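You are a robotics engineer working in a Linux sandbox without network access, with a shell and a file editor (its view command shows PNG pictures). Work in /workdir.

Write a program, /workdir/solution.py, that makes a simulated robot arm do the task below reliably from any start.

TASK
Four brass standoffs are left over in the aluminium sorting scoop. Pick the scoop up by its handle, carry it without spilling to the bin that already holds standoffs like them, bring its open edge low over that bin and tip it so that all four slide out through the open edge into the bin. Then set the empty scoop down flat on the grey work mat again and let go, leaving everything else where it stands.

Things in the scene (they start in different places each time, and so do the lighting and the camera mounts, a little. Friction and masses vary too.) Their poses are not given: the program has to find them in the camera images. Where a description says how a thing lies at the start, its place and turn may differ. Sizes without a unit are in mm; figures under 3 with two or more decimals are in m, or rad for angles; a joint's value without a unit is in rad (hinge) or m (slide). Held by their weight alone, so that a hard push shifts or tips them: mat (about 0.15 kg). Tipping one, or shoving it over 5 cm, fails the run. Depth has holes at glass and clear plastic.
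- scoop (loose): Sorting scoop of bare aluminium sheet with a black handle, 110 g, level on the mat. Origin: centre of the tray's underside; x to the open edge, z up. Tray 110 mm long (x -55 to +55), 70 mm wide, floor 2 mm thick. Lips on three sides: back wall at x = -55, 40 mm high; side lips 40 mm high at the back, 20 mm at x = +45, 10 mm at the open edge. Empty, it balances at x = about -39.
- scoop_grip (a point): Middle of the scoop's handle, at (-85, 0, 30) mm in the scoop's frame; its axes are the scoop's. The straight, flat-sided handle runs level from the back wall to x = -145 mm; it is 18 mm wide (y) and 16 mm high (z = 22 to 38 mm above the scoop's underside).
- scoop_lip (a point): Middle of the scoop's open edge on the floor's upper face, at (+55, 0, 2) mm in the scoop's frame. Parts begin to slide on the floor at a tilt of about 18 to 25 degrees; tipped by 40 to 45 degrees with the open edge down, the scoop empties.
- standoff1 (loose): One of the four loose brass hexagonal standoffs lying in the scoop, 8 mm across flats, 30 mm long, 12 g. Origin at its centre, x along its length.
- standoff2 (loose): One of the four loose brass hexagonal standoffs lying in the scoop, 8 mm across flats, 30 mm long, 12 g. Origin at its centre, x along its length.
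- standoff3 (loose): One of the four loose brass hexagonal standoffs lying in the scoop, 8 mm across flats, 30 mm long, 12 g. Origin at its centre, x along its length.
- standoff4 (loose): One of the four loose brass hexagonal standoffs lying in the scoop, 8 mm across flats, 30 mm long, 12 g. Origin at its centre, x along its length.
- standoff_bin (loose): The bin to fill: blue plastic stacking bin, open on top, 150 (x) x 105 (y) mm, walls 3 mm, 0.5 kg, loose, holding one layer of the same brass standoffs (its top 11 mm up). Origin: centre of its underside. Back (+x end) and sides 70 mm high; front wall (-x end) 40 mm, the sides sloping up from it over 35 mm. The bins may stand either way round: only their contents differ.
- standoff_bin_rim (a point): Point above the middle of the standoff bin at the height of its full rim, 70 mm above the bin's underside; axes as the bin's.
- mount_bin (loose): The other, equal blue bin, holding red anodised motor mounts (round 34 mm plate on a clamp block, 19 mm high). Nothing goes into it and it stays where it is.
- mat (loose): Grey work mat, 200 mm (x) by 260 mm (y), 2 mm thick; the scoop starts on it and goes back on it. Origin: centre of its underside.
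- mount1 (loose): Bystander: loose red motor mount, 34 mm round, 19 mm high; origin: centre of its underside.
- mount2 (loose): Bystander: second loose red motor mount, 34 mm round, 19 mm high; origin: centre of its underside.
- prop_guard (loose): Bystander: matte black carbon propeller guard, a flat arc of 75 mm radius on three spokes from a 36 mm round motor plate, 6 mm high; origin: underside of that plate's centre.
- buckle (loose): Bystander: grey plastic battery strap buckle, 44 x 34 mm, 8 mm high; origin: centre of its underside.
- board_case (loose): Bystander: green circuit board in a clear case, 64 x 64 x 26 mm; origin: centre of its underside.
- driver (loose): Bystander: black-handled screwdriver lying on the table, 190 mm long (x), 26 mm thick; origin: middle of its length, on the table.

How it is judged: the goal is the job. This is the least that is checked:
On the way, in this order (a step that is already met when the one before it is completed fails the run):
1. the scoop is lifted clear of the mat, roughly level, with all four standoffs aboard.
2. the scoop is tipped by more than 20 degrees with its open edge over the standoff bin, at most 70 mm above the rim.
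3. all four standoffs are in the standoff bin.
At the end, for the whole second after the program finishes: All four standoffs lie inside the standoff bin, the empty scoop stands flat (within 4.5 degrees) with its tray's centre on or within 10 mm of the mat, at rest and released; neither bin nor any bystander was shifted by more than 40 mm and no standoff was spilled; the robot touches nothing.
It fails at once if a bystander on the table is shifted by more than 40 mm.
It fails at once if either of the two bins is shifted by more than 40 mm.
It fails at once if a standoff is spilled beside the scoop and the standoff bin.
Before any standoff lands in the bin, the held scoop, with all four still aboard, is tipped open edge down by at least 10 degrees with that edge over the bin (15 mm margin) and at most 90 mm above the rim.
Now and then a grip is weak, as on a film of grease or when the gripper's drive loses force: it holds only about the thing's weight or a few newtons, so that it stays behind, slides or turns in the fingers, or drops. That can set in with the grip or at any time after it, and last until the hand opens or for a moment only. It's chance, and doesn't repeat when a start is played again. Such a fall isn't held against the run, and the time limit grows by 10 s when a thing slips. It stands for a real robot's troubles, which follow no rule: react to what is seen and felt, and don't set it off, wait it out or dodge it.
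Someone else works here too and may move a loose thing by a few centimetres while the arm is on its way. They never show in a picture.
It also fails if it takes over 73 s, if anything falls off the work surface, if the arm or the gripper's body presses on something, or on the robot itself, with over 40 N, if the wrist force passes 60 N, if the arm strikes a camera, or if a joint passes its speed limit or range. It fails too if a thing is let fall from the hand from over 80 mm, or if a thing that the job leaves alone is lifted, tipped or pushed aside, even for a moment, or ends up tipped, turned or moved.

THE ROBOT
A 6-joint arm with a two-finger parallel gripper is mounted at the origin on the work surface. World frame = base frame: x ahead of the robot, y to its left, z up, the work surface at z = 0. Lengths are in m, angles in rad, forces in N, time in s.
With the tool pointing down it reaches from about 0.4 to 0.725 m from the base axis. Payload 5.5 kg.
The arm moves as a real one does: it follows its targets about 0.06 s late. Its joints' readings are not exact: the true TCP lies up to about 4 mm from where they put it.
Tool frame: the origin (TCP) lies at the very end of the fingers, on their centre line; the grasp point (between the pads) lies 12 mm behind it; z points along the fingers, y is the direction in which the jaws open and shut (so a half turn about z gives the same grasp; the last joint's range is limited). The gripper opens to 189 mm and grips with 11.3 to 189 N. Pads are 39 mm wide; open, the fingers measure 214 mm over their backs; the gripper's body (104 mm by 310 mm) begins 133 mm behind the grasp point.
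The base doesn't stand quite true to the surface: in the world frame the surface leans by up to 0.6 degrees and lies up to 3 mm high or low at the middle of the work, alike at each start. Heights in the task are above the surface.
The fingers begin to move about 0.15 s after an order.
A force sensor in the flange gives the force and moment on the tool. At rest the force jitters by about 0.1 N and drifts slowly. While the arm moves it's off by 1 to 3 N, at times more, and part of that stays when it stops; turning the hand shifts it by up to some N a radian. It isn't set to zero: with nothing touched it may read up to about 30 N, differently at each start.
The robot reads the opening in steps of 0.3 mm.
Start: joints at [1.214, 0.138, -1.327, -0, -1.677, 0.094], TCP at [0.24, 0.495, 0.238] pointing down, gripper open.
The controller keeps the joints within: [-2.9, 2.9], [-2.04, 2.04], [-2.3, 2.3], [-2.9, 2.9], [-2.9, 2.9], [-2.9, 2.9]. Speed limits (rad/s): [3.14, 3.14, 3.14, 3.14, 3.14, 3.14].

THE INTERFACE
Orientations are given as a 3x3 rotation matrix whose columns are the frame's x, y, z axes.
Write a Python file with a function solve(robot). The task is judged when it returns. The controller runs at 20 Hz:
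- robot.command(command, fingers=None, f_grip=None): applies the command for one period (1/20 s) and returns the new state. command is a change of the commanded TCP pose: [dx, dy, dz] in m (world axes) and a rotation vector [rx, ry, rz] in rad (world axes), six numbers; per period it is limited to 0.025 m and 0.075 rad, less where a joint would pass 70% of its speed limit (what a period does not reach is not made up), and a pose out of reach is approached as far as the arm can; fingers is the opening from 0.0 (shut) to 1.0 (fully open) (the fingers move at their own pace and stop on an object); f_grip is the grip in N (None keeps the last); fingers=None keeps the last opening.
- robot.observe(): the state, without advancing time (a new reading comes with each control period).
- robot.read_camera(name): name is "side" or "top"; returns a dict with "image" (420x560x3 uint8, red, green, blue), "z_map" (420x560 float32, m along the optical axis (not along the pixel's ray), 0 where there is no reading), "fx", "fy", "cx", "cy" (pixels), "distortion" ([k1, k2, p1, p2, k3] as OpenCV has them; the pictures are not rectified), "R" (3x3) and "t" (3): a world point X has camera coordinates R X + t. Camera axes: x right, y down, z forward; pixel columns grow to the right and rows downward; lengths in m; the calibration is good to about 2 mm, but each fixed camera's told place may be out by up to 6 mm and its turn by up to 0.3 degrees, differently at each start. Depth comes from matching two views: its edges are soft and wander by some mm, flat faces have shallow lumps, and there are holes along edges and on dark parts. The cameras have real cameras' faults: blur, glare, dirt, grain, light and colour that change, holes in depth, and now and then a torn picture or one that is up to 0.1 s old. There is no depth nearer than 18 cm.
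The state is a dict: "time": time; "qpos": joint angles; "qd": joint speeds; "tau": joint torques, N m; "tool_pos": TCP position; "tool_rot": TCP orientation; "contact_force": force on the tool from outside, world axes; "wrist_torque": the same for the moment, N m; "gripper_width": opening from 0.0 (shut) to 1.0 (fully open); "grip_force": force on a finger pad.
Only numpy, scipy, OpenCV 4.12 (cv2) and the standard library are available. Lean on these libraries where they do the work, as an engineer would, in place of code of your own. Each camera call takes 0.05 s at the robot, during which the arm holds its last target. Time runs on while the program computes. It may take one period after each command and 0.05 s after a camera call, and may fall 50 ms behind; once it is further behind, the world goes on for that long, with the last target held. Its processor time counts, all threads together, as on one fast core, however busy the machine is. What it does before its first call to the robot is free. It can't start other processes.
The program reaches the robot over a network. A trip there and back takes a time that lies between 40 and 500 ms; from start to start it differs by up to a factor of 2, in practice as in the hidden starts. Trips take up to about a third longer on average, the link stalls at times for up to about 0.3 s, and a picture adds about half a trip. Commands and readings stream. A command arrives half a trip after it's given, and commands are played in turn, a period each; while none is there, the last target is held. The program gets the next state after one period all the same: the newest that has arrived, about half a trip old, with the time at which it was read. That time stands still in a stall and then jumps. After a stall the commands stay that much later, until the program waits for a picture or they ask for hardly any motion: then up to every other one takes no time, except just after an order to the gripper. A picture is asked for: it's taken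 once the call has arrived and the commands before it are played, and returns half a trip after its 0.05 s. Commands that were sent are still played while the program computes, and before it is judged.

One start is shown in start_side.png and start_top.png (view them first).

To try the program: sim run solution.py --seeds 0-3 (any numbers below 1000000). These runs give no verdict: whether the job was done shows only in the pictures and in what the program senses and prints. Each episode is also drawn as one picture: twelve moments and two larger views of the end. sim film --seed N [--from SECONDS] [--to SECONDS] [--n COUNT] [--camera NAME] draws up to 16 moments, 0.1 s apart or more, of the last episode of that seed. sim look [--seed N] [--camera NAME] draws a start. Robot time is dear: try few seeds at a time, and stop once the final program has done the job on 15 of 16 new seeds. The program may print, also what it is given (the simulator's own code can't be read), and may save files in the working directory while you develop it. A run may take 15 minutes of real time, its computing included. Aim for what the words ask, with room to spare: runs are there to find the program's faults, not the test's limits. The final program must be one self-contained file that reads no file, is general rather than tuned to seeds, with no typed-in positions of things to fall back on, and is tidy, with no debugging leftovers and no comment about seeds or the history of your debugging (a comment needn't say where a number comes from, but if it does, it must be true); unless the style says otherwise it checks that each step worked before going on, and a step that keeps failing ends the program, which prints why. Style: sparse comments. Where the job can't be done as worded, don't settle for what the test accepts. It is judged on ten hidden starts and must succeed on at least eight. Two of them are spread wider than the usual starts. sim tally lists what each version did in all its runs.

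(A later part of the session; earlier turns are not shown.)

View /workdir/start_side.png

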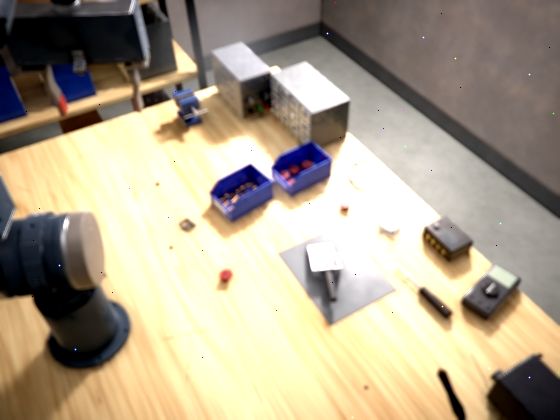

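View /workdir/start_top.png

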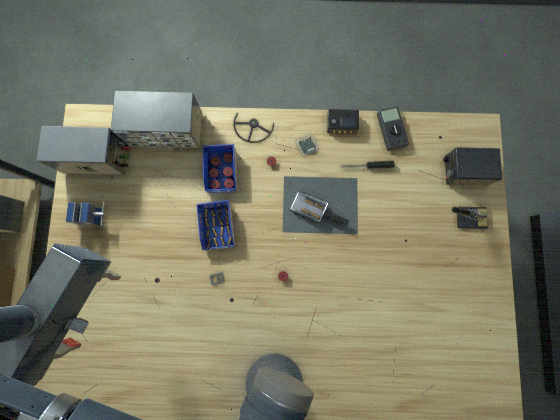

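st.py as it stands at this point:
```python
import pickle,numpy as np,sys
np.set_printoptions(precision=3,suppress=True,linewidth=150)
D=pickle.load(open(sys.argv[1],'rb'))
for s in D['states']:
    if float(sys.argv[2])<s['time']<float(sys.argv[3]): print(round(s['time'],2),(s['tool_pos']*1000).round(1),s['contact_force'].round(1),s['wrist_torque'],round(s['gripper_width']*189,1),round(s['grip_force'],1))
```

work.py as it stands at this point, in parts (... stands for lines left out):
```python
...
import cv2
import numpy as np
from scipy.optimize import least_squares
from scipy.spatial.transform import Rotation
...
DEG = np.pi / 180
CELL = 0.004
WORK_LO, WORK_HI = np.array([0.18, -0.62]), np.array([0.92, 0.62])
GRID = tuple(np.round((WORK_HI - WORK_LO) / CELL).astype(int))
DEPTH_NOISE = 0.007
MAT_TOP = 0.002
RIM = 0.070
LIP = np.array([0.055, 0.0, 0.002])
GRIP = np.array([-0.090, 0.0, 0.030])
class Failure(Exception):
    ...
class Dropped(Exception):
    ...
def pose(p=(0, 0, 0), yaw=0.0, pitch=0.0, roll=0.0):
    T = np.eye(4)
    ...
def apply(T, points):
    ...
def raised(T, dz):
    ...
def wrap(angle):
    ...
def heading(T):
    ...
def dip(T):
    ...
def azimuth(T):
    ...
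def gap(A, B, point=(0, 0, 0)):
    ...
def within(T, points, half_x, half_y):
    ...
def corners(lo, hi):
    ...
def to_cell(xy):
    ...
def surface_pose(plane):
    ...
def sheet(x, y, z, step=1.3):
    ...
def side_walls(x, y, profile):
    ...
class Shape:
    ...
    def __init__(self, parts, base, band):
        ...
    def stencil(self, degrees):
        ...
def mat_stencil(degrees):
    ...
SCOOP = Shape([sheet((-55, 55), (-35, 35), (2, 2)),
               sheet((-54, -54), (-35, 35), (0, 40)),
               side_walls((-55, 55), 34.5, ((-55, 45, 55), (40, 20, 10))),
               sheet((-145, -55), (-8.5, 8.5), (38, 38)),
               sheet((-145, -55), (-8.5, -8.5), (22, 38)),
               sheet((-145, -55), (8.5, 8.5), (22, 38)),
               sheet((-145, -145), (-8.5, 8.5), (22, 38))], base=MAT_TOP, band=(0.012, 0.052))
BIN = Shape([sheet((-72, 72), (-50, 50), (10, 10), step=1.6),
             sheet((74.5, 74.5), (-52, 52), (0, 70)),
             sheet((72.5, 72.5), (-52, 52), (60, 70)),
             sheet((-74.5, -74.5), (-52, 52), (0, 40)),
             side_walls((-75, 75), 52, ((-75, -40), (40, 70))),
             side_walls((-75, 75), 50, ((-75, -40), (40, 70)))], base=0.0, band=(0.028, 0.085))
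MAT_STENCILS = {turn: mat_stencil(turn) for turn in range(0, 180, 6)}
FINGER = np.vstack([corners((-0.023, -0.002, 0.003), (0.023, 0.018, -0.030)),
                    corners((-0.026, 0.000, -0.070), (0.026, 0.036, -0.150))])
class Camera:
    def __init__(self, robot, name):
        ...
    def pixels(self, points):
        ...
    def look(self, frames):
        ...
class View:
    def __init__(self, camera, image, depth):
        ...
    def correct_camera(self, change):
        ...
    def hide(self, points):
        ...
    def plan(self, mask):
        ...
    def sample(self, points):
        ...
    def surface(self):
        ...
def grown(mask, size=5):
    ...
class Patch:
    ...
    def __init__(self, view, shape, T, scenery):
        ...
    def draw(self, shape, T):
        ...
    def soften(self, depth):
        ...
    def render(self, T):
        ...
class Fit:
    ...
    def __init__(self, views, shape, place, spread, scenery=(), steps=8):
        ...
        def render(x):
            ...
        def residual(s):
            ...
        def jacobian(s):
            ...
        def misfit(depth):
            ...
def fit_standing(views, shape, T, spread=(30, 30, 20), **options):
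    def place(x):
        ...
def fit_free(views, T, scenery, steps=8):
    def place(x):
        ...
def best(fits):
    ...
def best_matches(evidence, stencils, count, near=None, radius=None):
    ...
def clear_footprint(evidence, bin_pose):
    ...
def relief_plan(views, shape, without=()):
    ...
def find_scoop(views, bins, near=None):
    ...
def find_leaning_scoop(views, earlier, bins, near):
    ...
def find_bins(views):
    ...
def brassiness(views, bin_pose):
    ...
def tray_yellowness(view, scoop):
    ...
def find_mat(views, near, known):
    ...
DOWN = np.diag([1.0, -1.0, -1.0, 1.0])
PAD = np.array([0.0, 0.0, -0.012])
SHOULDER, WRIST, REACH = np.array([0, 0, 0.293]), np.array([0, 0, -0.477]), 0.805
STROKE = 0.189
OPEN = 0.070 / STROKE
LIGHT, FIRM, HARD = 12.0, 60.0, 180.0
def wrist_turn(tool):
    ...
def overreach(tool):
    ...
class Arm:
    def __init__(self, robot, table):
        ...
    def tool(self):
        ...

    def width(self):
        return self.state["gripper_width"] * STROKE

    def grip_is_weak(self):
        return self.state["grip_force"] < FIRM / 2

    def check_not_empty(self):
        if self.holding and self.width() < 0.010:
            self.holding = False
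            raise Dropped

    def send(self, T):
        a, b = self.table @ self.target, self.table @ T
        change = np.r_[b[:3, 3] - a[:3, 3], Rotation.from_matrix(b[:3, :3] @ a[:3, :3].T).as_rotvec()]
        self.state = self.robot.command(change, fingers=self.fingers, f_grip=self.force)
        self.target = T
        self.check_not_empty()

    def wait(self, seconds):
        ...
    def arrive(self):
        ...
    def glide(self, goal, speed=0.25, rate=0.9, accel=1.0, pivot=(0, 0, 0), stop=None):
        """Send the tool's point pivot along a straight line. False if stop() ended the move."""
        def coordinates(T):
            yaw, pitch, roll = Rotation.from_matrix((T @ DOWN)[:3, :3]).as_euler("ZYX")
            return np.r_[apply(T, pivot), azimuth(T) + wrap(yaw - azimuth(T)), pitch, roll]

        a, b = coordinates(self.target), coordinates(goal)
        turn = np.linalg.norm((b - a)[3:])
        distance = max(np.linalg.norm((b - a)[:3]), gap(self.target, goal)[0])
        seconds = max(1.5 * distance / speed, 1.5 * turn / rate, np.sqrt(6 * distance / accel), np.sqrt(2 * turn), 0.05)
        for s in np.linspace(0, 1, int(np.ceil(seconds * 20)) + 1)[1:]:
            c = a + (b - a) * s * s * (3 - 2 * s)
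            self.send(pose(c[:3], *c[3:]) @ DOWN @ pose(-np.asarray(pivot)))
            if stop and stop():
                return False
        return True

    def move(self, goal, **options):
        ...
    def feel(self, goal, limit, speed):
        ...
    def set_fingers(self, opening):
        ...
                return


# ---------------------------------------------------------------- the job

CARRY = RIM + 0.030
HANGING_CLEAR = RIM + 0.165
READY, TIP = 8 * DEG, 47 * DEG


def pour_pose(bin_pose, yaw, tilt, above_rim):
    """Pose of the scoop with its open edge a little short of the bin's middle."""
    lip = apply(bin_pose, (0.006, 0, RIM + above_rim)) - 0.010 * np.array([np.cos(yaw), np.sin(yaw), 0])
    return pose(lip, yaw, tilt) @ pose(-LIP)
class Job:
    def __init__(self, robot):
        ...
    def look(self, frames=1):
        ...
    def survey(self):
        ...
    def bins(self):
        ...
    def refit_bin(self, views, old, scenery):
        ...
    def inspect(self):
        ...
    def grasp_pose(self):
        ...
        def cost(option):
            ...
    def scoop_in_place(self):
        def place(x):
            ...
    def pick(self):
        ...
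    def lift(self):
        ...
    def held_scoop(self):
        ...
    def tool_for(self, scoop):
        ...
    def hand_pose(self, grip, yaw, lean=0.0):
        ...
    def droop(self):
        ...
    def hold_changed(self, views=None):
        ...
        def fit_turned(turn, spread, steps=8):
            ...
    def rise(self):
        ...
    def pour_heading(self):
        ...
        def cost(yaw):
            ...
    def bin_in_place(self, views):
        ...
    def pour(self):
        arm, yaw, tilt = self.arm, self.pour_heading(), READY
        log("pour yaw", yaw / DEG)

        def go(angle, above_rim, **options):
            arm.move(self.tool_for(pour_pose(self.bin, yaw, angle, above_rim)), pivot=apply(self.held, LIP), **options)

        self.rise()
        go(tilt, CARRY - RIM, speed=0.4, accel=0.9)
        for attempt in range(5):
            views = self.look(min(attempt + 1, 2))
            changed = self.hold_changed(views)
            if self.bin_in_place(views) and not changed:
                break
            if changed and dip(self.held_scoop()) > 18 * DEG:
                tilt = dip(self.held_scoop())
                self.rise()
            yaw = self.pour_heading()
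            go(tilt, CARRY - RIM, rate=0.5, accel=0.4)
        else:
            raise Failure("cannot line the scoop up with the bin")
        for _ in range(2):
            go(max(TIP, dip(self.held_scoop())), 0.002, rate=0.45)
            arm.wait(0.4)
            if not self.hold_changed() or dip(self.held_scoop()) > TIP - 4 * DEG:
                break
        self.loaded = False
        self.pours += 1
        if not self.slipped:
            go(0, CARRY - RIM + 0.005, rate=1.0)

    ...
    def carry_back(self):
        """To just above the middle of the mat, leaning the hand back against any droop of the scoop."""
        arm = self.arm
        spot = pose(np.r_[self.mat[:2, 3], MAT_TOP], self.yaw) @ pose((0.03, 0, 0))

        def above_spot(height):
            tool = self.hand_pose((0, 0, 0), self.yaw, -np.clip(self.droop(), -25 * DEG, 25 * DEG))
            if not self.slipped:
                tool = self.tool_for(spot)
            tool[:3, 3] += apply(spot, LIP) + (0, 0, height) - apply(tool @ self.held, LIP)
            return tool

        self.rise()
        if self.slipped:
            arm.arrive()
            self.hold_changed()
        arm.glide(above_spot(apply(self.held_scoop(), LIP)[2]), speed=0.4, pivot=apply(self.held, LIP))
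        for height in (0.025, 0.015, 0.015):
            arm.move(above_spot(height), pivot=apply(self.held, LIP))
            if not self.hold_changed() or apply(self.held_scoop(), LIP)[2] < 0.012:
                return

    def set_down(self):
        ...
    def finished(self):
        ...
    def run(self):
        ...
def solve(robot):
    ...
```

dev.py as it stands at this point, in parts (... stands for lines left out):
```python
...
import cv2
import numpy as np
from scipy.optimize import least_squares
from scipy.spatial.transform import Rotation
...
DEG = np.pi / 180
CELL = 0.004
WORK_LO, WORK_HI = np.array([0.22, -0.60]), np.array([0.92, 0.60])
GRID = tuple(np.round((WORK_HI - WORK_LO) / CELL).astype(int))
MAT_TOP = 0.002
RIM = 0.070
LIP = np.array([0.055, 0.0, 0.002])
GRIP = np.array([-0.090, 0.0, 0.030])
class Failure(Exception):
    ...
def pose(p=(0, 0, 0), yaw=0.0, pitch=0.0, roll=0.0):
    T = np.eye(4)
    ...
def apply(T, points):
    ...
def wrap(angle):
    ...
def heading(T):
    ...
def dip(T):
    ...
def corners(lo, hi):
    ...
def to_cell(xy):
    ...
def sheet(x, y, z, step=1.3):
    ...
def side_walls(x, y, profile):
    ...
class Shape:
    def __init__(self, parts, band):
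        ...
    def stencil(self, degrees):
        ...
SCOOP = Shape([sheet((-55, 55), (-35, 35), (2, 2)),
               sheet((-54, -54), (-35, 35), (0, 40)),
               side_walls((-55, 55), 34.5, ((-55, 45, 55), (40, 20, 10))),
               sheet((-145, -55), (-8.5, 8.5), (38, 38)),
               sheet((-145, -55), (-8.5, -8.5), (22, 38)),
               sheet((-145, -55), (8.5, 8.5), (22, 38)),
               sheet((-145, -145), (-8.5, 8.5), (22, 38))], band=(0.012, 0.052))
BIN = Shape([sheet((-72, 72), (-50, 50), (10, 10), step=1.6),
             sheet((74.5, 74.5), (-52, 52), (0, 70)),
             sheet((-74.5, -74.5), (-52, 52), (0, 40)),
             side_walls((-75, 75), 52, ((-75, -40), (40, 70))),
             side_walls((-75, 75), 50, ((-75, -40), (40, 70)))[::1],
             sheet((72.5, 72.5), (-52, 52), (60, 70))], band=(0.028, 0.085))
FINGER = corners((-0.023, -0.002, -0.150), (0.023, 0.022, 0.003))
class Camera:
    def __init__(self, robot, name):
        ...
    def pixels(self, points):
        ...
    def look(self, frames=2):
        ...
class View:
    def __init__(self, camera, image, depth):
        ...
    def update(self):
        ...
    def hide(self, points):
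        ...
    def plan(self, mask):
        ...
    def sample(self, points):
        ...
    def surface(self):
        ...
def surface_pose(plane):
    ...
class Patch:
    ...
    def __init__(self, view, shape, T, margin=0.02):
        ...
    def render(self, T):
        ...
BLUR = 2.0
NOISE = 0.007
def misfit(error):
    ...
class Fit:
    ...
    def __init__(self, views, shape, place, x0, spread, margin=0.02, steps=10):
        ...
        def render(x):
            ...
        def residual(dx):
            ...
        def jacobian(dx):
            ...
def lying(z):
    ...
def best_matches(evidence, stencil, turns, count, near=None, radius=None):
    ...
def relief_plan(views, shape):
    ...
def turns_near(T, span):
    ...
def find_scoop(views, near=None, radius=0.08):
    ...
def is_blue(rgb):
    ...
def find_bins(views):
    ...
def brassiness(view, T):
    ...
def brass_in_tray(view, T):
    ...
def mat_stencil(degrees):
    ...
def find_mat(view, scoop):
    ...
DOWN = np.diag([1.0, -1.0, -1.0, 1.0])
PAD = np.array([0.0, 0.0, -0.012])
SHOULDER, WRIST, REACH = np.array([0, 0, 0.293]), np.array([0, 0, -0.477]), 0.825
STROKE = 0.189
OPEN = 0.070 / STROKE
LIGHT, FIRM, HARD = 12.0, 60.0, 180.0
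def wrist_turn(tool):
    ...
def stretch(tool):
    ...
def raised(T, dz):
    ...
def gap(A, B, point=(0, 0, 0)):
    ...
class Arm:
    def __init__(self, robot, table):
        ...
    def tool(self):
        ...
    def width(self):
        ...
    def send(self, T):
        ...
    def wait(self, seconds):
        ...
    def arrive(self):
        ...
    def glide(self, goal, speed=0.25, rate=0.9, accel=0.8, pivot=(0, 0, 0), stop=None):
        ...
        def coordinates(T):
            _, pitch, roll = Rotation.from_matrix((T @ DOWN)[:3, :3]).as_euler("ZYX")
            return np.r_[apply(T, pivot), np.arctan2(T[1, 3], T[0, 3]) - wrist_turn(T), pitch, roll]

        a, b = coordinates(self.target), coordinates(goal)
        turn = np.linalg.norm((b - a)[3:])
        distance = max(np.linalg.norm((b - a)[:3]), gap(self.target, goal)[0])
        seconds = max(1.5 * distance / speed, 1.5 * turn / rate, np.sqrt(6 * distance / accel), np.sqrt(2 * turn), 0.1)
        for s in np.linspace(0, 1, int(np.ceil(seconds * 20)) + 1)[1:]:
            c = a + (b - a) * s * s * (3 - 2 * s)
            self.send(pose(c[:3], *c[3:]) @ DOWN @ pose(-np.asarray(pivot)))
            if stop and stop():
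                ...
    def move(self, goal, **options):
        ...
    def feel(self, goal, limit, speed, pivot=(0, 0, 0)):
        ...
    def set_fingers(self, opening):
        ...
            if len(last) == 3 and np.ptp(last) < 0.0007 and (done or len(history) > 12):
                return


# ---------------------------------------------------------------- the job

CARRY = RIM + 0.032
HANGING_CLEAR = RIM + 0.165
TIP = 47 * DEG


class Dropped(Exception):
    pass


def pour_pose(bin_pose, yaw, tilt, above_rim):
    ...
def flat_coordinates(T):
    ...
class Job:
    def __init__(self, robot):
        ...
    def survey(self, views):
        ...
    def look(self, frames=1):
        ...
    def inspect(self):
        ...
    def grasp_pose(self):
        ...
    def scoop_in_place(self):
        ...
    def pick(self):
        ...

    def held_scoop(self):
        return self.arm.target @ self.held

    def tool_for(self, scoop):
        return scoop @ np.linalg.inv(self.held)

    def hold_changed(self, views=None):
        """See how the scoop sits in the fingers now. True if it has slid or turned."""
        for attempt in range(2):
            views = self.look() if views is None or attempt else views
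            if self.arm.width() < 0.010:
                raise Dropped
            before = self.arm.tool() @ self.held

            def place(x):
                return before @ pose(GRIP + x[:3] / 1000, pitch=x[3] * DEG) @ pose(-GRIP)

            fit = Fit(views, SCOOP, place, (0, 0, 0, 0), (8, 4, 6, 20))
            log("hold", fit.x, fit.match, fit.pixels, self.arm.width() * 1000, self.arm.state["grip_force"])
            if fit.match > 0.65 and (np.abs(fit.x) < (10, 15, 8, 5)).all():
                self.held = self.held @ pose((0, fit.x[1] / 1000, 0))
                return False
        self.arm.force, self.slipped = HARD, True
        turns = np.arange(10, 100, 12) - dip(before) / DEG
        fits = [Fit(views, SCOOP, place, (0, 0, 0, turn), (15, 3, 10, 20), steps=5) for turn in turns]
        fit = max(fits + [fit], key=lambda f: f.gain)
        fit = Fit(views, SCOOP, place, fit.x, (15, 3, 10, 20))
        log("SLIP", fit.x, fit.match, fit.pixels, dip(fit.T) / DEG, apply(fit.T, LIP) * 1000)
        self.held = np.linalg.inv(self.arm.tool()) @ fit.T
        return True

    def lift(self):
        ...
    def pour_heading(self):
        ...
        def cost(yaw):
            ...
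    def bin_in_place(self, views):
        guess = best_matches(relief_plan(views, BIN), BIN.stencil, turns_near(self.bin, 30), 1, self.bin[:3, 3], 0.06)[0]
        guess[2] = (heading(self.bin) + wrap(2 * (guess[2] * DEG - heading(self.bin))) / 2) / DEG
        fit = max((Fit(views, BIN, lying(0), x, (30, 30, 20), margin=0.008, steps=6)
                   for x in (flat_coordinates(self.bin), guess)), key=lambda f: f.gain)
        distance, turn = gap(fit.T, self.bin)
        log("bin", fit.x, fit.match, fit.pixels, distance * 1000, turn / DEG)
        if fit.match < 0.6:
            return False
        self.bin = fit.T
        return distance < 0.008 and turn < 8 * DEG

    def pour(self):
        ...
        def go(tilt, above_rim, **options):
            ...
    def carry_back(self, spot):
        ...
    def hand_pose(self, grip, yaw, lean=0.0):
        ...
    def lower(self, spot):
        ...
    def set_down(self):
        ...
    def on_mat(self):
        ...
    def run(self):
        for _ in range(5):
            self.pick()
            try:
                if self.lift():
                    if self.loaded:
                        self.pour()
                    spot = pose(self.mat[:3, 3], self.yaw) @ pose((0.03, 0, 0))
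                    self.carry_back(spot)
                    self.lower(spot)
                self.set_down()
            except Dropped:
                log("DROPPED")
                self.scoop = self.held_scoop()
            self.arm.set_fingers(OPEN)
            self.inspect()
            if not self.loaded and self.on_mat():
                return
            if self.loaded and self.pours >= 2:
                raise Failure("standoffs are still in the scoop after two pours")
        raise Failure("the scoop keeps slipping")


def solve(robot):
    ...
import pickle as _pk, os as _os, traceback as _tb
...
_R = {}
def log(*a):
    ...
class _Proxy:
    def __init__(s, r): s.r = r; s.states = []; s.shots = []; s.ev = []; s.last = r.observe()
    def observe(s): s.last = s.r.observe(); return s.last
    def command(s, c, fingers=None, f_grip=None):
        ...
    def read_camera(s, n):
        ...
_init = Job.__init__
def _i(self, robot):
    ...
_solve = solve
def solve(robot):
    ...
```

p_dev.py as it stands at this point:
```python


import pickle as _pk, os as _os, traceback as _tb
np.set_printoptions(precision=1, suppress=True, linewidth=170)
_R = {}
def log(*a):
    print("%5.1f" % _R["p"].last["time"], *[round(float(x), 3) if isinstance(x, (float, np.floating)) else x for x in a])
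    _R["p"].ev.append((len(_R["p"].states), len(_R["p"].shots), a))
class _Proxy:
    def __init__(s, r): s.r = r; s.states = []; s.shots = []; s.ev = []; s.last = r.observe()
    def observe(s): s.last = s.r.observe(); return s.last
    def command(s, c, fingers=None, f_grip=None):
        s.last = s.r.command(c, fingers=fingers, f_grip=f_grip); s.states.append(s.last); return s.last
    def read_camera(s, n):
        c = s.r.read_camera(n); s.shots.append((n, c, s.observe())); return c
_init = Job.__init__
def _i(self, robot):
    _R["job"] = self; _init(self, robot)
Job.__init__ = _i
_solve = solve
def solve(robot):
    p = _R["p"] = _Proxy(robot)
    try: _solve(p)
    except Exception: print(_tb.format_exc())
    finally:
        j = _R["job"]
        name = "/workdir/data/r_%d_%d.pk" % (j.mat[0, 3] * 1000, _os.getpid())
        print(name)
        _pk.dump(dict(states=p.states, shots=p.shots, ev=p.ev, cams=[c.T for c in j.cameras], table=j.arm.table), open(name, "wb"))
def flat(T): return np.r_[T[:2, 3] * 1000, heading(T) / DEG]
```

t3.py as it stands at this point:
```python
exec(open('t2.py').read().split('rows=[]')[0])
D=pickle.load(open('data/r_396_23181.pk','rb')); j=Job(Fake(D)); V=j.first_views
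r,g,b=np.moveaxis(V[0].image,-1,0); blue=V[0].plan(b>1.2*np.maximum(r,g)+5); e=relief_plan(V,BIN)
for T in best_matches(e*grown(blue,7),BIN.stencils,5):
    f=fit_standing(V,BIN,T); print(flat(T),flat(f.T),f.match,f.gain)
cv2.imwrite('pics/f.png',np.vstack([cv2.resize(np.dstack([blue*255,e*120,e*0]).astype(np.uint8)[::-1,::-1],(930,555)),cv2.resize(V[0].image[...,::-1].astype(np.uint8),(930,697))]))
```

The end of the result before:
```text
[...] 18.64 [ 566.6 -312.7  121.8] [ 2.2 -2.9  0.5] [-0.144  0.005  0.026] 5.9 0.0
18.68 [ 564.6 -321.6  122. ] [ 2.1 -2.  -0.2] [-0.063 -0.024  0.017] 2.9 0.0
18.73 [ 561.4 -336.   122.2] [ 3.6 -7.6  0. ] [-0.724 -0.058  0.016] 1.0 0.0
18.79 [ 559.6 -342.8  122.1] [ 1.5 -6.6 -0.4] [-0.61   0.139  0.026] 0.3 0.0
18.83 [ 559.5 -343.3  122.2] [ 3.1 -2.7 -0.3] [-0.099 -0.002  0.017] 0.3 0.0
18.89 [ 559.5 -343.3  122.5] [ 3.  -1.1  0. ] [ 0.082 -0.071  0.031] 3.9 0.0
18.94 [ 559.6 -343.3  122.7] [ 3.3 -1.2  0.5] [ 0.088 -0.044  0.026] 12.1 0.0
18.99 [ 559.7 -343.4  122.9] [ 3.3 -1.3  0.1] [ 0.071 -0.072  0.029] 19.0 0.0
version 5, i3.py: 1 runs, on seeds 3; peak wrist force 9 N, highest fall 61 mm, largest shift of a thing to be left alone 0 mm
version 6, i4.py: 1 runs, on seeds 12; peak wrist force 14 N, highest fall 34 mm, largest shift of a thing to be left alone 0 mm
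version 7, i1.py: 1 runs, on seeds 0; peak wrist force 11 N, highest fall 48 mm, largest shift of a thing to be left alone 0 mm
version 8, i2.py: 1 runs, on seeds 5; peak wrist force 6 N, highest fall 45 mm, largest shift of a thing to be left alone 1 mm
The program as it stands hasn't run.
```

```bash
cd /workdir; python3 - <<'E'
s=open('work.py').read()
def rep(a,b):
    global s
    assert s.count(a)==1,a
    s=s.replace(a,b)
rep('''    def check_not_empty(self):
        if self.holding and self.width() < 0.010:
            self.holding = False
            raise Dropped
''','''    def mind_grip(self):
        if self.holding and self.width() < 0.010:
            self.holding = False
            raise Dropped
        if self.holding and self.force == FIRM and self.grip_is_weak():
            self.force = HARD
''')
s=s.replace("check_not_empty","mind_grip")
a=s.index('        """Send the tool\'s point pivot');b=s.index("            if stop and stop():")
s=s[:a]+'''        """Send the tool's point pivot to its goal, swinging about the base. False if stop() ended the move."""
        def coordinates(T):
            x, y, z = apply(T, pivot)
            yaw, pitch, roll = Rotation.from_matrix((T @ DOWN)[:3, :3]).as_euler("ZYX")
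            return np.array([np.arctan2(y, x), np.hypot(x, y), z, azimuth(T) + wrap(yaw - azimuth(T)), pitch, roll])

        a, b = coordinates(self.target), coordinates(goal)
        turn = np.linalg.norm((b - a)[3:])
        distance = max(np.linalg.norm((b - a)[:3] * (max(a[1], b[1]), 1, 1)), gap(self.target, goal)[0])
        seconds = max(1.5 * distance / speed, 1.5 * turn / rate, np.sqrt(6 * distance / accel), np.sqrt(2 * turn), 0.05)
        for s in np.linspace(0, 1, int(np.ceil(seconds * 20)) + 1)[1:]:
            swing, radius, z, *angles = a + (b - a) * s * s * (3 - 2 * s)
            point = (radius * np.cos(swing), radius * np.sin(swing), z)
            self.send(pose(point, *angles) @ DOWN @ pose(-np.asarray(pivot)))
'''+s[b:]
a=s.index("    def hold_changed(");b=s.index("    def rise(")
s=s[:a]+'''    def fit_held(self, views, turn, spread):
        start = self.arm.tool() @ self.held @ pose(GRIP)
        return Fit(views, SCOOP, lambda x: start @ pose(x[:3] / 1000, pitch=turn + x[3] * DEG) @ pose(-GRIP),
                   spread, self.bins())

    def hold_changed(self, views=None):
        """See how the scoop sits in the fingers. If it has slid or turned, grip harder and return True."""
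        for second_look in (False, True):
            if second_look or views is None:
                views = self.look()
            fit = self.fit_held(views, 0, (8, 4, 6, 20))
            log("hold", fit.x, fit.match, self.arm.width() * 1000, self.arm.state["grip_force"])
            if fit.match > 0.7 and (np.abs(fit.x) < (10, 15, 9, 5)).all():
                self.held = self.held @ pose((0, fit.x[1] / 1000, 0))
                return False
        self.arm.force, self.slipped = HARD, True
        self.arm.wait(0.05)
        turns = np.arange(10, 100, 12) * DEG - dip(self.held_scoop())
        fit = best([fit] + [self.fit_held(views, turn, (15, 3, 10, 20)) for turn in turns])
        log("SLIP", fit.x, fit.match, dip(fit.T) / DEG, apply(fit.T, LIP) * 1000)
        if fit.match > 0.5:
            self.held = np.linalg.inv(self.arm.tool()) @ fit.T
        return True

'''+s[b:]
rep("READY, TIP = 8 * DEG, 47 * DEG","TIPPED_BACK, READY, TIP = -11 * DEG, 7 * DEG, 47 * DEG")
rep("        go(tilt, CARRY - RIM, speed=0.4, accel=0.9)\n","        go(TIPPED_BACK, CARRY - RIM + 0.023, speed=0.4, accel=0.9)\n        go(tilt, CARRY - RIM)\n")
rep('''        if fit.match < 0.6:
            return False
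        self.bin = fit.T
''','''        if fit.match < 0.6:
            other = self.refit_bin(views, self.other_bin, [(BIN, self.bin), (SCOOP, self.held_scoop())])
            self.other_bin = other.T if other.match > 0.6 else self.other_bin
            return False
        self.bin = fit.T
''')
rep('''        raise Failure("the scoop keeps slipping")''','''            if self.arm.state["time"] > LAST_RETRY:
                raise Failure("the job is not finished and there is no time for another try")
        raise Failure("the scoop keeps slipping")''')
rep("HANGING_CLEAR = RIM + 0.165\n","HANGING_CLEAR = RIM + 0.165\nLAST_RETRY = 56.0\n")
rep('''            tool = self.hand_pose((0, 0, 0), self.yaw, -np.clip(self.droop(), -25 * DEG, 25 * DEG))
            if not self.slipped:
                tool = self.tool_for(spot)
''','''            tool = self.hand_pose((0, 0, 0), self.yaw, -np.clip(self.droop(), -25 * DEG, 25 * DEG))
''')
rep('''        arm.glide(above_spot(apply(self.held_scoop(), LIP)[2]), speed=0.4, pivot=apply(self.held, LIP))
''','''        arm.glide(above_spot(apply(self.held_scoop(), LIP)[2]), speed=0.4, pivot=apply(self.held, LIP))
''')
open('work.py','w').write(s)
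d=open('p_dev.py').read()
d=d.replace("shots=p.shots,","shots=p.shots[:8]+p.shots[8:][-32:],")
open('p_dev.py','w').write(d)
E
cat > t5.py <<'E'
exec(open('t2.py').read().split('rows=[]')[0])
j=Job(Fake(pickle.load(open('data/r_396_23181.pk','rb')))); v=j.first_views[0]; P=v.points[v.valid&(v.height>.1)&(v.points[...,0]>.5)]
for lo,hi in((-1,-.4),(.2,.55),(.55,1)):
    q=P[(P[:,1]>lo)&(P[:,1]<hi)]; print(np.percentile(q,[1,99],axis=0).round(3).tolist() if len(q) else None)
E
python3 t5.py
mk(){ (cat work.py p_dev.py; echo "INJ=$2"; cat p_inj.py) > $1.py; }
mk i1 '("carry_back","before",6,400,17.96)'; mk i2 '("bin_in_place","after",48,8,17.985)'; mk i3 '("lift","before",0,400,17.985)'
sim run i1.py --seeds 13 >o1 2>&1 & sim run i2.py --seeds 14 >o2 2>&1 & sim run i3.py --seeds 15 > o3 2>&1 &  wait; cat o1 o2 o3
```

```text
[[0.55, -0.705, 0.1], [0.731, -0.54, 0.157]]
[[0.698, 0.289, 0.103], [0.927, 0.549, 0.154]]
[[0.672, 0.551, 0.103], [0.813, 0.769, 0.162]]
seed 13: ran (27.84 s, 0.88 s of it while the program computed)
  peaks (forces smoothed over 0.04 s; joint_speed as a share of its limit): {'wrist_N': 7.49, 'joint_speed': 0.31}
  printed:
      0.9 survey [0.97, 0.96, 0.88, 0.9, 0.95, 0.88]
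      0.9 survey [ 559.7 -226.3   94.4] [469.6  45.6 -10.1] [577.3 302.6  -8. ] [ 568. -256.   -0.] 0.054 0.003 -0.081
      6.0 scoop [-0.5 -2.6 -1.6] 0.942 0.49 1.616
      7.7 scoop [ 0.3 -0.2 -1. ] 0.968 1.32 0.955
      8.4 closed 17.699 59.985
      9.3 hold [0.9 2.4 0.6 1.1] 0.941 17.699 59.978
      9.3 pour yaw 86.547
     12.9 hold [ 3.6 -2.6 -2.5  1.8] 0.894 17.699 59.976
     12.9 bin [469.4  43.1 -11.4] 0.885 2.537 1.304
     16.2 hold [ 1.7  1.3 -3.8  2. ] 0.844 17.699 60.001
     18.1 INJECT
     20.2 hold [ 1.3  1.6 -3.5  9.1] 0.961 18.027 2.976
     20.4 hold [-0.5  1.1 -4.1  8.5] 0.978 18.027 2.948
     20.5 SLIP [-0.5  1.1 -4.1  8.5] 0.978 8.476 [ 561.2 -177.4    4.2]
     22.2 down True -9.54
     26.4 inspect [ 566.4 -231.9   92.8] 0.916 3123.019 0.0
    Done: the scoop is empty and back on the mat.
    /workdir/data/r_568_7738.pk
seed 13 drawn, picture: /workdir/pics/film_28_13.png
1 run
seed 14: ran (28.97 s, 0.91 s of it while the program computed)
  peaks (forces smoothed over 0.04 s; joint_speed as a share of its limit): {'wrist_N': 14.16, 'joint_speed': 0.43}
  printed:
      1.2 survey [0.95, 0.98, 0.87, 0.84, 0.89, 0.91]
      1.2 survey [ 443.7 -183.   101. ] [466.5 337.2   4.9] [515.6 125.4  29.1] [ 428. -224.   -0.] 0.101 0.003 -0.097
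      5.9 scoop [-0.6  2.4  2.1] 0.975 1.042 2.082
      7.5 scoop [-1.3  0.6  0.6] 0.956 1.306 0.628
      8.4 closed 17.699 59.915
      9.4 hold [ 0.4  1.5 -1.6 -0.5] 0.973 17.699 59.916
      9.4 pour yaw 107.857
     13.7 hold [ 6.4 -1.3 -9.  -0.4] 0.913 17.699 59.916
     13.7 bin [467.9 338.4   9.2] 0.892 1.849 4.373
     16.1 INJECT
     17.2 hold [ 3.4  1.2 -3.4 10.4] 0.823 17.371 179.999
     17.5 hold [ 2.9  0.7 -5.6  8.8] 0.888 17.371 179.999
     17.6 SLIP [  6.2   0.7  -6.3 -14.2] 0.926 55.853 [482.8 310.3  53.1]
     18.9 hold [-7.1  3.8  3.9  1.7] 0.897 17.371 180.0
     22.3 hold [-3.9 -2.3  3.9  0.5] 0.978 17.371 180.0
     23.5 down False 3.29
     27.5 inspect [ 425.9 -200.3  100. ] 0.926 3084.171 0.0
    Done: the scoop is empty and back on the mat.
    /workdir/data/r_428_7744.pk
seed 14 drawn, picture: /workdir/pics/film_30_14.png
1 run
seed 15: ran (37.42 s, 0.78 s of it while the program computed)
  peaks (forces smoothed over 0.04 s; joint_speed as a share of its limit): {'wrist_N': 14.59, 'joint_speed': 0.28}
  printed:
      1.0 survey [0.97, 0.93, 0.92, 0.86, 0.88, 0.91]
      1.0 survey [ 436.8 -203.3   99.5] [492.6 137.9 -11. ] [577.5 304.7  -3.9] [ 456. -244.   -0.] 0.093 -0.001 -0.09
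      5.8 scoop [-1.2  0.3 -0.5] 0.873 1.605 0.538
      7.7 scoop [-0.  -1.3 -1.5] 0.812 1.068 1.498
      8.5 closed 17.699 59.989
      8.5 INJECT
     13.8 inspect [ 435.6 -204.    98.4] 0.92 3186.89 0.177
     16.3 scoop [-0.7  1.5  0.7] 0.824 0.827 0.666
     17.9 scoop [0. 0. 0.] 0.881 0.0 0.0
     18.6 closed 17.699 59.972
     19.5 hold [ 1.9  3.6 -2.5 -2.2] 0.951 17.699 59.975
     19.5 pour yaw 90.636
     23.4 hold [ 3.8 -4.9 -2.   1.4] 0.851 17.699 59.975
     23.4 bin [490.3 135.2 -13.2] 0.876 3.553 2.187
     26.5 hold [4.2 0.4 0.6 3.1] 0.914 17.699 60.0
     31.0 hold [ 0.5  2.1 -1.2 -0.7] 0.959 17.699 60.002
     32.1 down False 3.539
     36.0 inspect [ 448.2 -214.3   98.9] 0.941 3245.206 0.0
    Done: the scoop is empty and back on the mat.
    /workdir/data/r_456_7741.pk
seed 15 drawn, picture: /workdir/pics/film_29_15.png
1 run
```

```bash
cd /workdir; mk(){ (cat work.py p_dev.py; echo "INJ=$2"; cat p_inj.py) > $1.py; }
mk i1 '("carry_back","before",0,400,17.988)'; mk i2 '("pour","before",18,400,17.965)'; mk i3 '("bin_in_place","after",30,400,17.99)'
sim run i1.py --seeds 16 >o1 2>&1 & sim run i2.py --seeds 17 >o2 2>&1 & sim run i3.py --seeds 18 > o3 2>&1 &  wait; cat o1 o2 o3
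```

```text
seed 16: ran (26.64 s, 0.76 s of it while the program computed)
  peaks (forces smoothed over 0.04 s; joint_speed as a share of its limit): {'wrist_N': 5.91, 'joint_speed': 0.38}
  printed:
      0.9 survey [0.92, 0.93, 0.87, 0.86, 0.87, 0.9]
      0.9 survey [ 570.2 -222.   107.9] [436.6 -26.1  11.1] [549.5 285.9 -10.7] [ 576. -264.   -0.] 0.091 0.002 -0.102
      6.0 scoop [3.1 5.2 2.7] 0.867 3.296 2.729
      7.6 scoop [ 2.9 -0.7 -0.2] 0.963 2.943 0.191
      8.5 closed 17.699 59.998
      9.6 hold [ 1.1  1.6 -0.2  0.6] 0.919 17.699 59.998
      9.6 pour yaw 95.584
     13.0 hold [-1.7  1.5 -1.   3.2] 0.903 17.699 59.999
     13.0 bin [436.4 -27.6  11.4] 0.843 1.563 0.317
     16.0 hold [-0.8 -0.8 -4.   1.9] 0.874 17.699 59.999
     17.6 INJECT
     19.8 hold [ 2.3 -0.5 -9.3  7.5] 0.925 18.027 2.02
     20.1 hold [  6.8  -0.2 -11.6   6.9] 0.91 18.027 2.021
     20.1 SLIP [  6.7  -0.3 -11.5 -27. ] 0.918 7.014 [ 549.6 -180.8    0.4]
     21.2 down True -6.427
     25.2 inspect [ 566.4 -240.   108.3] 0.896 3061.471 0.0
    Done: the scoop is empty and back on the mat.
    /workdir/data/r_576_14604.pk
seed 16 drawn, picture: /workdir/pics/film_33_16.png
1 run
seed 17: ran (34.88 s, 1.29 s of it while the program computed)
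  peaks (forces smoothed over 0.04 s; joint_speed as a share of its limit): {'wrist_N': 12.89, 'joint_speed': 0.34}
  printed:
      1.1 survey [0.99, 0.92, 0.9, 0.88, 0.96, 0.94]
      1.1 survey [ 568.5 -126.8   87.5] [546.8 270.7 -13.5] [574.5  95.9 -12.6] [ 576. -160.   -0.] 0.105 -0.01 -0.098
      5.6 scoop [ 0.5 -0.1  0.1] 0.927 0.561 0.096
      7.3 scoop [0.5 0.1 0.6] 0.907 0.917 0.57
      8.1 closed 17.699 59.997
      9.1 hold [-0.4  4.   0.3  0.1] 0.962 17.699 59.997
      9.1 pour yaw 92.336
      9.9 INJECT
     12.7 hold [-38.6 -10.7 -26.9  18.4] 0.389 18.027 2.697
     13.0 hold [ -8.1 -18.2 -44.3  16.5] 0.417 18.027 2.696
     13.1 SLIP [ 1.7 -3.  10.9 16.5] 0.919 110.513 [564.8  45.6  30.5]
     13.1 bin [546.2 267.1 -12.8] 0.825 3.617 0.668
     16.8 hold [  2.4   1.3  -1.  -14. ] 0.924 18.027 2.683
     17.1 hold [  3.1   1.4  -2.3 -14.7] 0.953 18.027 2.682
     17.1 SLIP [  3.1   1.4  -2.3 -14.7] 0.953 95.806 [550.  287.2  83. ]
     17.1 bin [546.5 268.4 -14. ] 0.792 1.328 1.166
     19.2 hold [ 2.2  1.4 -0.8 -0.9] 0.928 18.027 2.683
     19.2 bin [546.7 268.1 -14. ] 0.787 0.342 0.046
     20.4 hold [ 0.5 -1.1 -0.9 -1.9] 0.96 18.027 2.683
     21.3 hold [-0.1  0.5 -1.4 -1. ] 0.949 18.027 2.682
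     24.0 hold [0.2 0.5 1.4 2.2] 0.944 18.027 2.683
     29.0 down True -54.539
     33.4 inspect [ 575.9 -133.3   87.5] 0.937 2997.459 0.0
    Done: the scoop is empty and back on the mat.
    /workdir/data/r_576_14600.pk
seed 17 drawn, picture: /workdir/pics/film_31_17.png
1 run
seed 18: stopped at 31.64 s: the force at the wrist passed 60 N (31.64 s, 0.97 s of it while the program computed)
  peaks (forces smoothed over 0.04 s; joint_speed as a share of its limit): {'wrist_N': 61.31, 'joint_speed': 0.39}
  printed:
      1.0 survey [0.97, 0.9, 0.9, 0.87, 0.9, 0.91]
      1.0 survey [ 530.2 -140.4   95.6] [610.2 300.7  -4.1] [539.9  97.5  -9.6] [ 544. -188.   -0.] 0.096 0.0 -0.103
      5.7 scoop [ 3.  -3.5 -1.9] 0.917 3.082 1.948
      7.3 scoop [ 4.7 -5.5 -3.5] 0.962 4.897 3.472
      8.1 closed 17.699 59.997
     12.7 inspect [ 530.7 -141.4   93.9] 0.89 2953.244 0.196
     15.5 scoop [ 8.5 -2.3 -1. ] 0.933 8.561 1.043
     16.0 scoop [ 3.5 -1.2 -0.8] 0.859 3.491 0.765
     17.7 scoop [ 6.8 -9.5 -4.9] 0.836 7.343 4.901
     18.2 scoop [ 5.6 -4.2 -2.3] 0.918 5.657 2.318
     18.9 closed 17.699 59.95
     19.9 hold [ 2.8  2.  -1.3  0.1] 0.951 17.699 59.946
     19.9 pour yaw 107.233
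     23.8 hold [ 1.2 -1.  -4.6  9.6] 0.89 17.699 60.0
     24.0 hold [ 0.6 -0.7 -6.7  8.5] 0.893 17.699 60.001
     24.1 SLIP [ 0.6 -0.7 -6.7  8.5] 0.893 15.493 [622.  283.4  73.5]
     24.1 bin [611.3 297.3  -5.9] 0.919 3.542 1.753
     25.6 hold [-0.9 -0.9  2.5 -0.8] 0.896 17.371 180.001
     25.6 bin [611.  298.2  -6.1] 0.932 0.955 0.229
     26.3 INJECT
     28.7 hold [ 2.2 -2.   3.6 11.7] 0.92 18.027 1.928
     29.0 hold [-1.3 -2.   3.7 11.2] 0.914 18.027 1.927
     29.0 SLIP [ -0.2  -2.1   3.3 -11.8] 0.924 58.218 [627.2 265.7  62. ]
     30.1 hold [ 0.3  0.3 -3.7  1.4] 0.877 18.027 1.925
    /workdir/data/r_544_14601.pk
seed 18 drawn, picture: /workdir/pics/film_32_18.png
1 run
```

View /workdir/pics/film_32_18.png

View /workdir/pics/film_31_17.png

```bash
cd /workdir; python3 st.py data/r_544_14601.pk 29.9 33;echo; python3 st.py data/r_544_14601.pk 7.9 9.5; echo; python3 st.py data/r_544_14601.pk 19.9 23.5 | awk '$NF<59'; sim film --seed 17 --from 9.8 --to 12.8 --n 16; sim tally | tail -4
```

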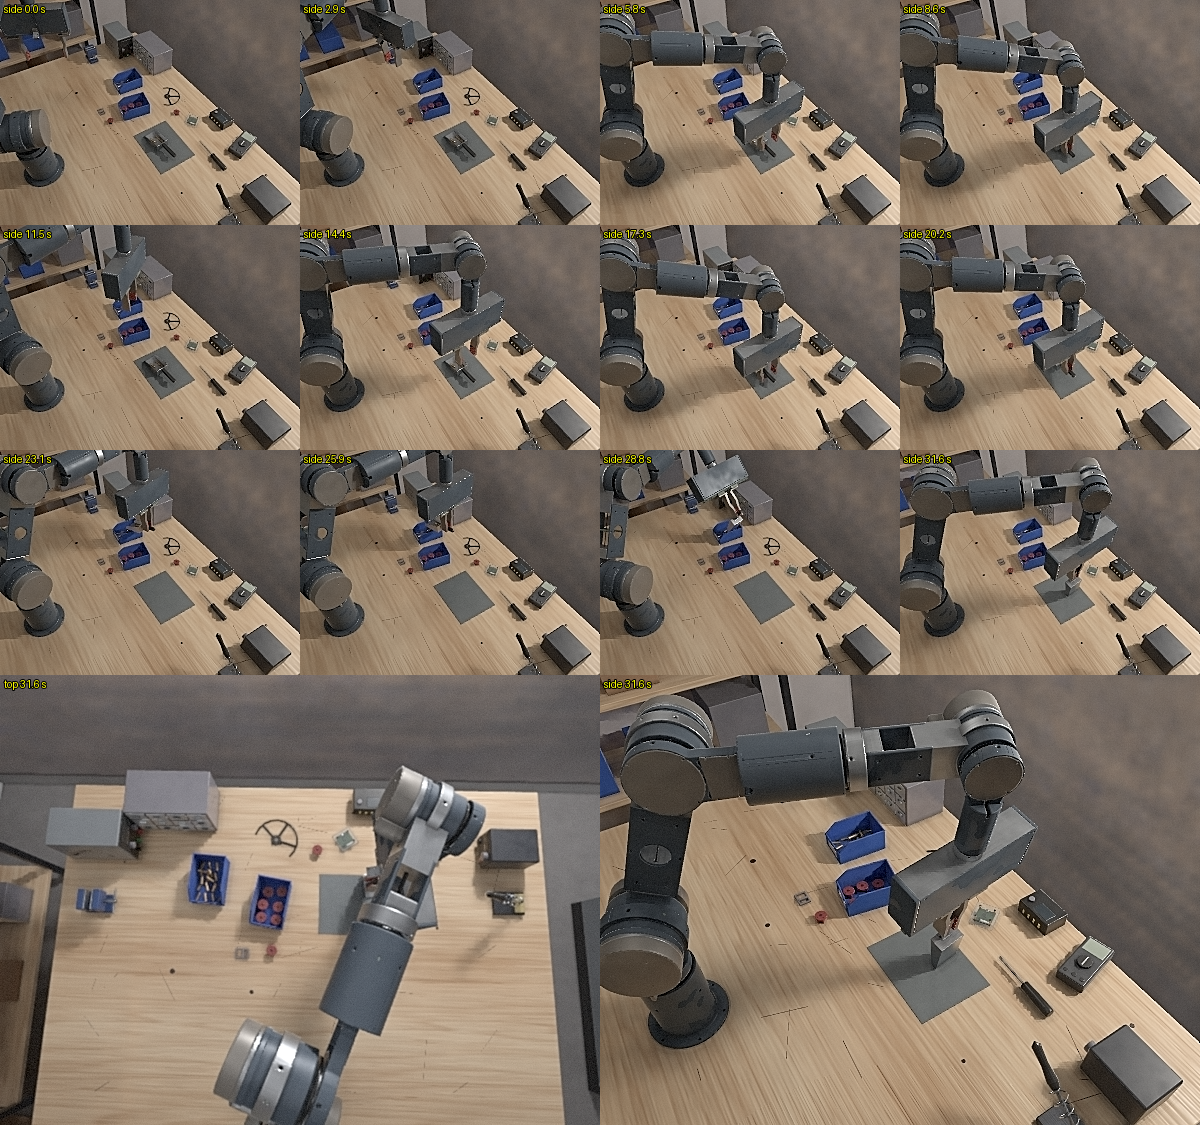

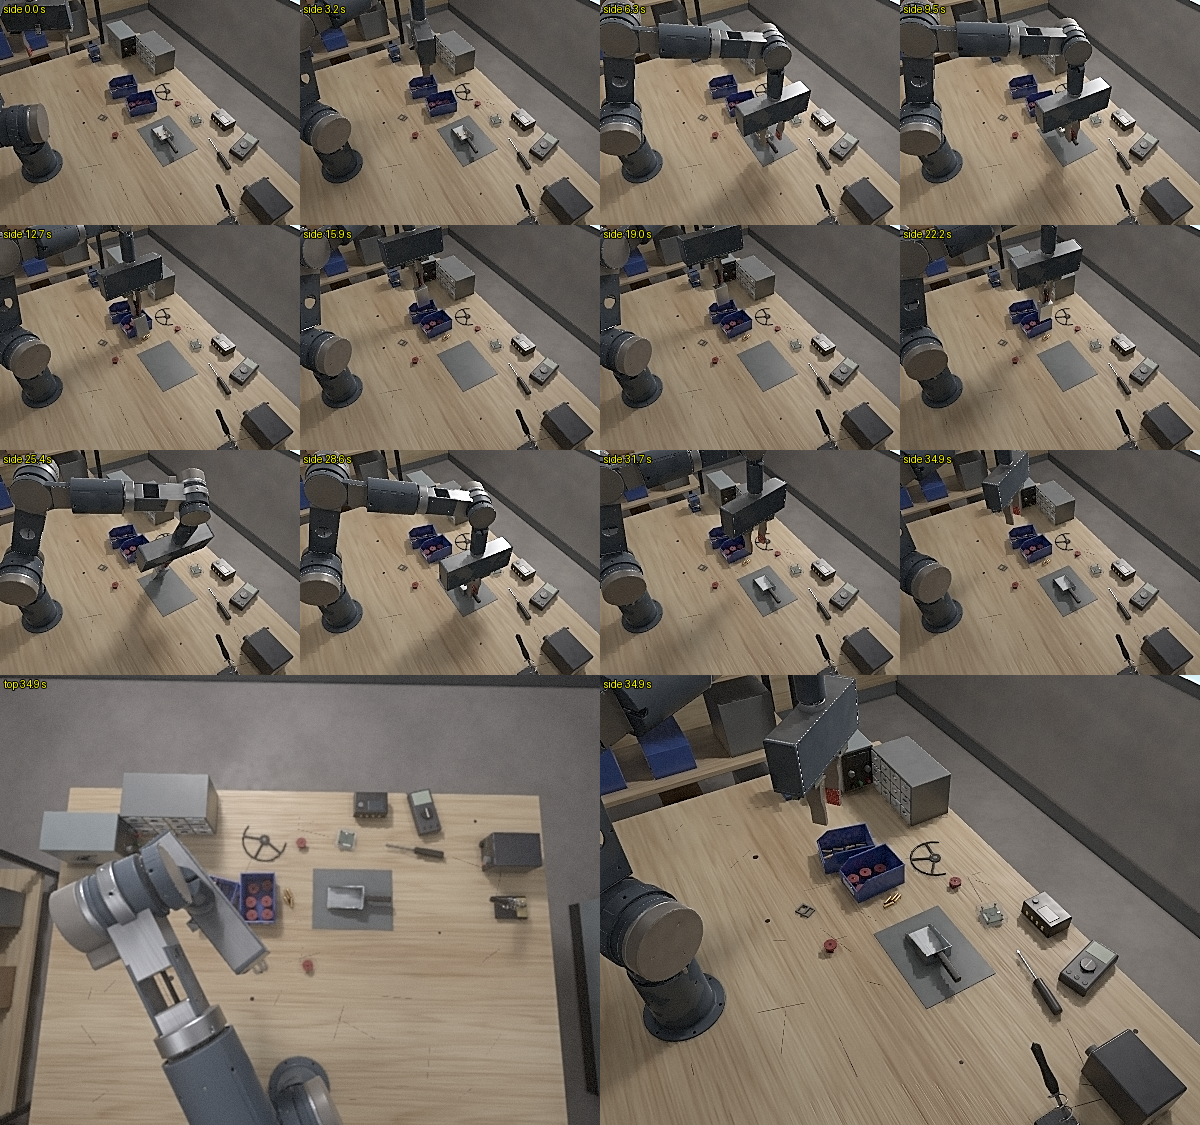

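```text
30.18 [640.  206.8 234. ] [-0.3 -9.  -0.9] [ 2.289  0.582 -0.197] 18.0 1.9
30.23 [640.  206.8 234. ] [-0.7 -7.7 -0.4] [ 2.472  0.657 -0.219] 18.0 1.9
30.27 [640.2 205.8 234.1] [ 0.5 -3.5 -2.8] [ 2.983  0.568 -0.072] 18.0 1.9
30.32 [641.1 202.3 235. ] [-0.7 -5.2  0.1] [ 2.534  0.581 -0.163] 18.0 1.9
30.38 [642.1 197.  234.7] [-1.2 -4.4  0.5] [ 2.634  0.596 -0.119] 18.0 1.9
30.41 [642.7 192.3 234.2] [-0.7 -5.3 -0.5] [ 2.569  0.533 -0.112] 18.0 1.9
30.41 [642.7 192.3 234.2] [-0.7 -5.3 -0.5] [ 2.569  0.533 -0.112] 18.0 1.9
30.52 [644.9 169.3 232.4] [ -0.5 -23.6  -1.8] [ 0.918  0.396 -0.294] 18.0 1.9
30.57 [645.6 162.7 232.5] [-1.7 -0.4  2.4] [ 2.817  0.459 -0.082] 18.0 1.9
30.62 [645.6 152.9 229.7] [-2.7 -2.8 -3.7] [ 2.891  0.641 -0.133] 18.0 1.9
30.68 [646.2 138.7 227.6] [-0.  -4.7 -1.2] [ 2.369  0.473 -0.12 ] 18.0 1.9
30.73 [646.8 122.4 225.8] [ 0.8 -5.  -0.4] [ 2.055  0.356 -0.136] 18.0 1.9
30.77 [647.  104.9 223.6] [-0.5 -6.   0.4] [ 1.91   0.313 -0.131] 18.0 1.9
30.82 [646.8  86.5 220.9] [-0.5 -7.4  2.1] [ 1.793  0.272 -0.151] 18.0 1.9
30.88 [646.1  67.5 217.8] [ 0.9 -9.   1. ] [ 1.656  0.232 -0.135] 18.0 1.9
30.93 [644.8  47.9 214.4] [  0.9 -10.1  -0.3] [ 1.484  0.192 -0.149] 18.0 1.9
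30.98 [643.   28.  210.7] [-0.  -8.3  0.6] [ 1.298  0.14  -0.164] 18.0 1.9
31.02 [640.7   7.8 206.7] [ 0.8 -8.5  0.5] [ 1.048 -0.154 -0.12 ] 18.0 2.4
31.07 [637.8 -12.3 202.4] [-0.4 -8.6  2.5] [ 1.036  0.017 -0.164] 18.0 1.9
31.12 [634.4 -32.2 197.8] [ 0.7 -7.2  1.5] [ 0.914  0.048 -0.128] 18.0 1.6
31.18 [630.4 -51.9 193. ] [ 1.8 -8.8  0.5] [ 0.639 -0.002 -0.2  ] 18.0 1.9
31.23 [625.8 -71.1 188. ] [ 2.  -8.7  0.1] [ 0.467 -0.032 -0.197] 18.0 1.9
31.27 [620.6 -89.7 183.1] [-1.5 -8.8  1.2] [ 0.304  0.243 -0.199] 18.0 2.0
31.32 [ 614.8 -107.7  177.3] [ -0.3 -10.2  -0.8] [ 0.054 -0.037 -0.196] 18.0 1.6
31.38 [ 608.7 -124.6  171.1] [ 0.5 -9.8 -1.2] [-0.076 -0.105 -0.205] 18.0 1.9
31.43 [ 602.3 -140.7  165.6] [-0.4 -9.3 -1.9] [-0.281 -0.076 -0.176] 18.0 1.8
31.48 [ 596.1 -155.9  160.4] [-0.6 -9.3  0.4] [-0.51  -0.039 -0.179] 18.0 1.8
31.52 [ 590.1 -170.   155.7] [ 0.3 -8.1  8.8] [-0.114 -0.533 -0.202] 18.0 5.7
31.57 [ 586.3 -182.9  152.5] [13.2 -4.1 45. ] [ 2.193 -5.226 -0.59 ] 18.4 34.0

7.95 [ 539.  -229.8   22. ] [-1.1 -8.3  1.4] [ 0.07   0.004 -0.183] 18.4 0.0
8.0 [ 539.  -229.8   22. ] [-1.2 -8.1  2.2] [ 0.159  0.121 -0.192] 17.7 60.0
8.05 [ 539.  -229.8   22. ] [-1.1 -8.   2.5] [ 0.165  0.158 -0.164] 17.7 60.0
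8.1 [ 539.  -229.8   22. ] [-0.8 -7.7  2.4] [ 0.17   0.13  -0.187] 17.7 60.0
8.15 [ 539.  -229.8   22.1] [-1.  -7.7  2.4] [ 0.176  0.13  -0.161] 17.7 60.0
8.19 [ 539.  -229.8   22. ] [-1.1 -8.3  2.5] [-0.048  0.138 -0.159] 18.0 24.5
8.25 [ 539.  -229.9   22. ] [ 0.2 -9.1  2. ] [-0.145 -0.092 -0.16 ] 18.0 18.3
8.29 [ 538.2 -229.6   22. ] [ 0.6 -8.5 -0.2] [-0.096 -0.261 -0.194] 18.0 12.0
8.35 [ 536.5 -229.    22. ] [-1.3 -7.9 -0.9] [-0.042  0.1   -0.205] 18.0 12.0
8.4 [ 536.1 -228.9   22.1] [-0.5 -8.4 -0.8] [-0.075 -0.011 -0.202] 18.0 12.0
8.45 [ 536.2 -228.9   22.2] [-0.2 -8.1 -0.9] [-0.089 -0.025 -0.227] 18.0 12.0
8.5 [ 536.2 -228.9   22.3] [-0.1 -8.5 -0.5] [-0.087 -0.067 -0.194] 18.0 12.0
8.55 [ 536.2 -228.9   22.3] [-0.  -8.1 -0.7] [-0.085 -0.065 -0.206] 18.0 12.0
8.6 [ 536.3 -228.9   22.3] [-0.9 -8.  -0.8] [-0.027  0.094 -0.2  ] 18.0 12.0
8.65 [ 537.1 -229.2   22.3] [-0.7 -7.9 -1.1] [-0.089 -0.042 -0.178] 18.0 12.0
8.7 [ 537.9 -229.5   22.3] [-0.4 -8.5 -1.1] [-0.11  -0.101 -0.197] 18.0 12.0
8.75 [ 538.3 -229.6   22.2] [-0.3 -7.9 -1.1] [-0.095 -0.058 -0.195] 18.0 12.0
8.79 [ 538.4 -229.6   22.3] [-0.2 -8.  -1.4] [-0.074 -0.012 -0.194] 18.0 12.0
8.85 [ 538.5 -229.7   22.3] [-0.1 -8.3 -1.4] [-0.094 -0.029 -0.191] 18.0 12.0
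8.9 [ 538.7 -229.7   22.3] [-0.3 -8.4 -1.1] [-0.096 -0.032 -0.2  ] 18.0 12.0
8.95 [ 538.7 -229.7   22.3] [-0.5 -8.6  1. ] [-0.   -0.04 -0.21] 20.6 0.0
8.98 [ 538.8 -229.8   22.3] [-0.4 -8.5  0.7] [ 0.025 -0.009 -0.196] 23.9 0.0
9.05 [ 538.9 -229.8   22.3] [-0.5 -8.1  0.7] [ 0.031 -0.023 -0.199] 32.1 0.0
9.1 [ 538.9 -229.8   22.3] [-0.3 -8.5  0.3] [ 0.02  -0.019 -0.202] 38.3 0.0
9.14 [ 538.9 -229.8   22.3] [-0.5 -8.4  0.5] [ 0.019 -0.023 -0.189] 43.6 0.0
9.2 [ 539.  -229.8   22.3] [-0.2 -8.7  0.4] [ 0.053 -0.02  -0.196] 51.1 0.0
9.25 [ 539.  -229.8   22.3] [-0.4 -8.4  0.4] [ 0.021 -0.016 -0.204] 57.0 0.0
9.3 [ 539.  -229.8   22.3] [-0.2 -8.3  0.6] [ 0.023 -0.021 -0.203] 63.3 0.0
9.35 [ 539.  -229.8   22.3] [-0.3 -8.4  0.6] [ 0.019 -0.026 -0.2  ] 67.5 0.0
9.4 [ 539.  -229.9   22.3] [-0.3 -8.4  0.7] [ 0.032 -0.015 -0.203] 69.2 0.0
9.45 [ 539.1 -229.8   22.3] [-0.2 -8.4  1. ] [ 0.033 -0.023 -0.194] 69.8 0.0

20.95 [ 557.7 -204.7  121. ] [-2.9 -8.7  0.4] [-0.191  0.162 -0.166] 18.0 33.8
picture: /workdir/pics/part_1_17.png
version 12, i1.py: 1 runs, on seeds 16; peak wrist force 6 N, highest fall 42 mm, largest shift of a thing to be left alone 0 mm
version 13, i3.py: 1 runs, on seeds 18; peak wrist force 61 N, highest fall 34 mm, largest shift of a thing to be left alone 0 mm
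version 14, i2.py: 1 runs, on seeds 17; peak wrist force 13 N, highest fall 51 mm, largest shift of a thing to be left alone 67 mm
The program as it stands hasn't run.
```

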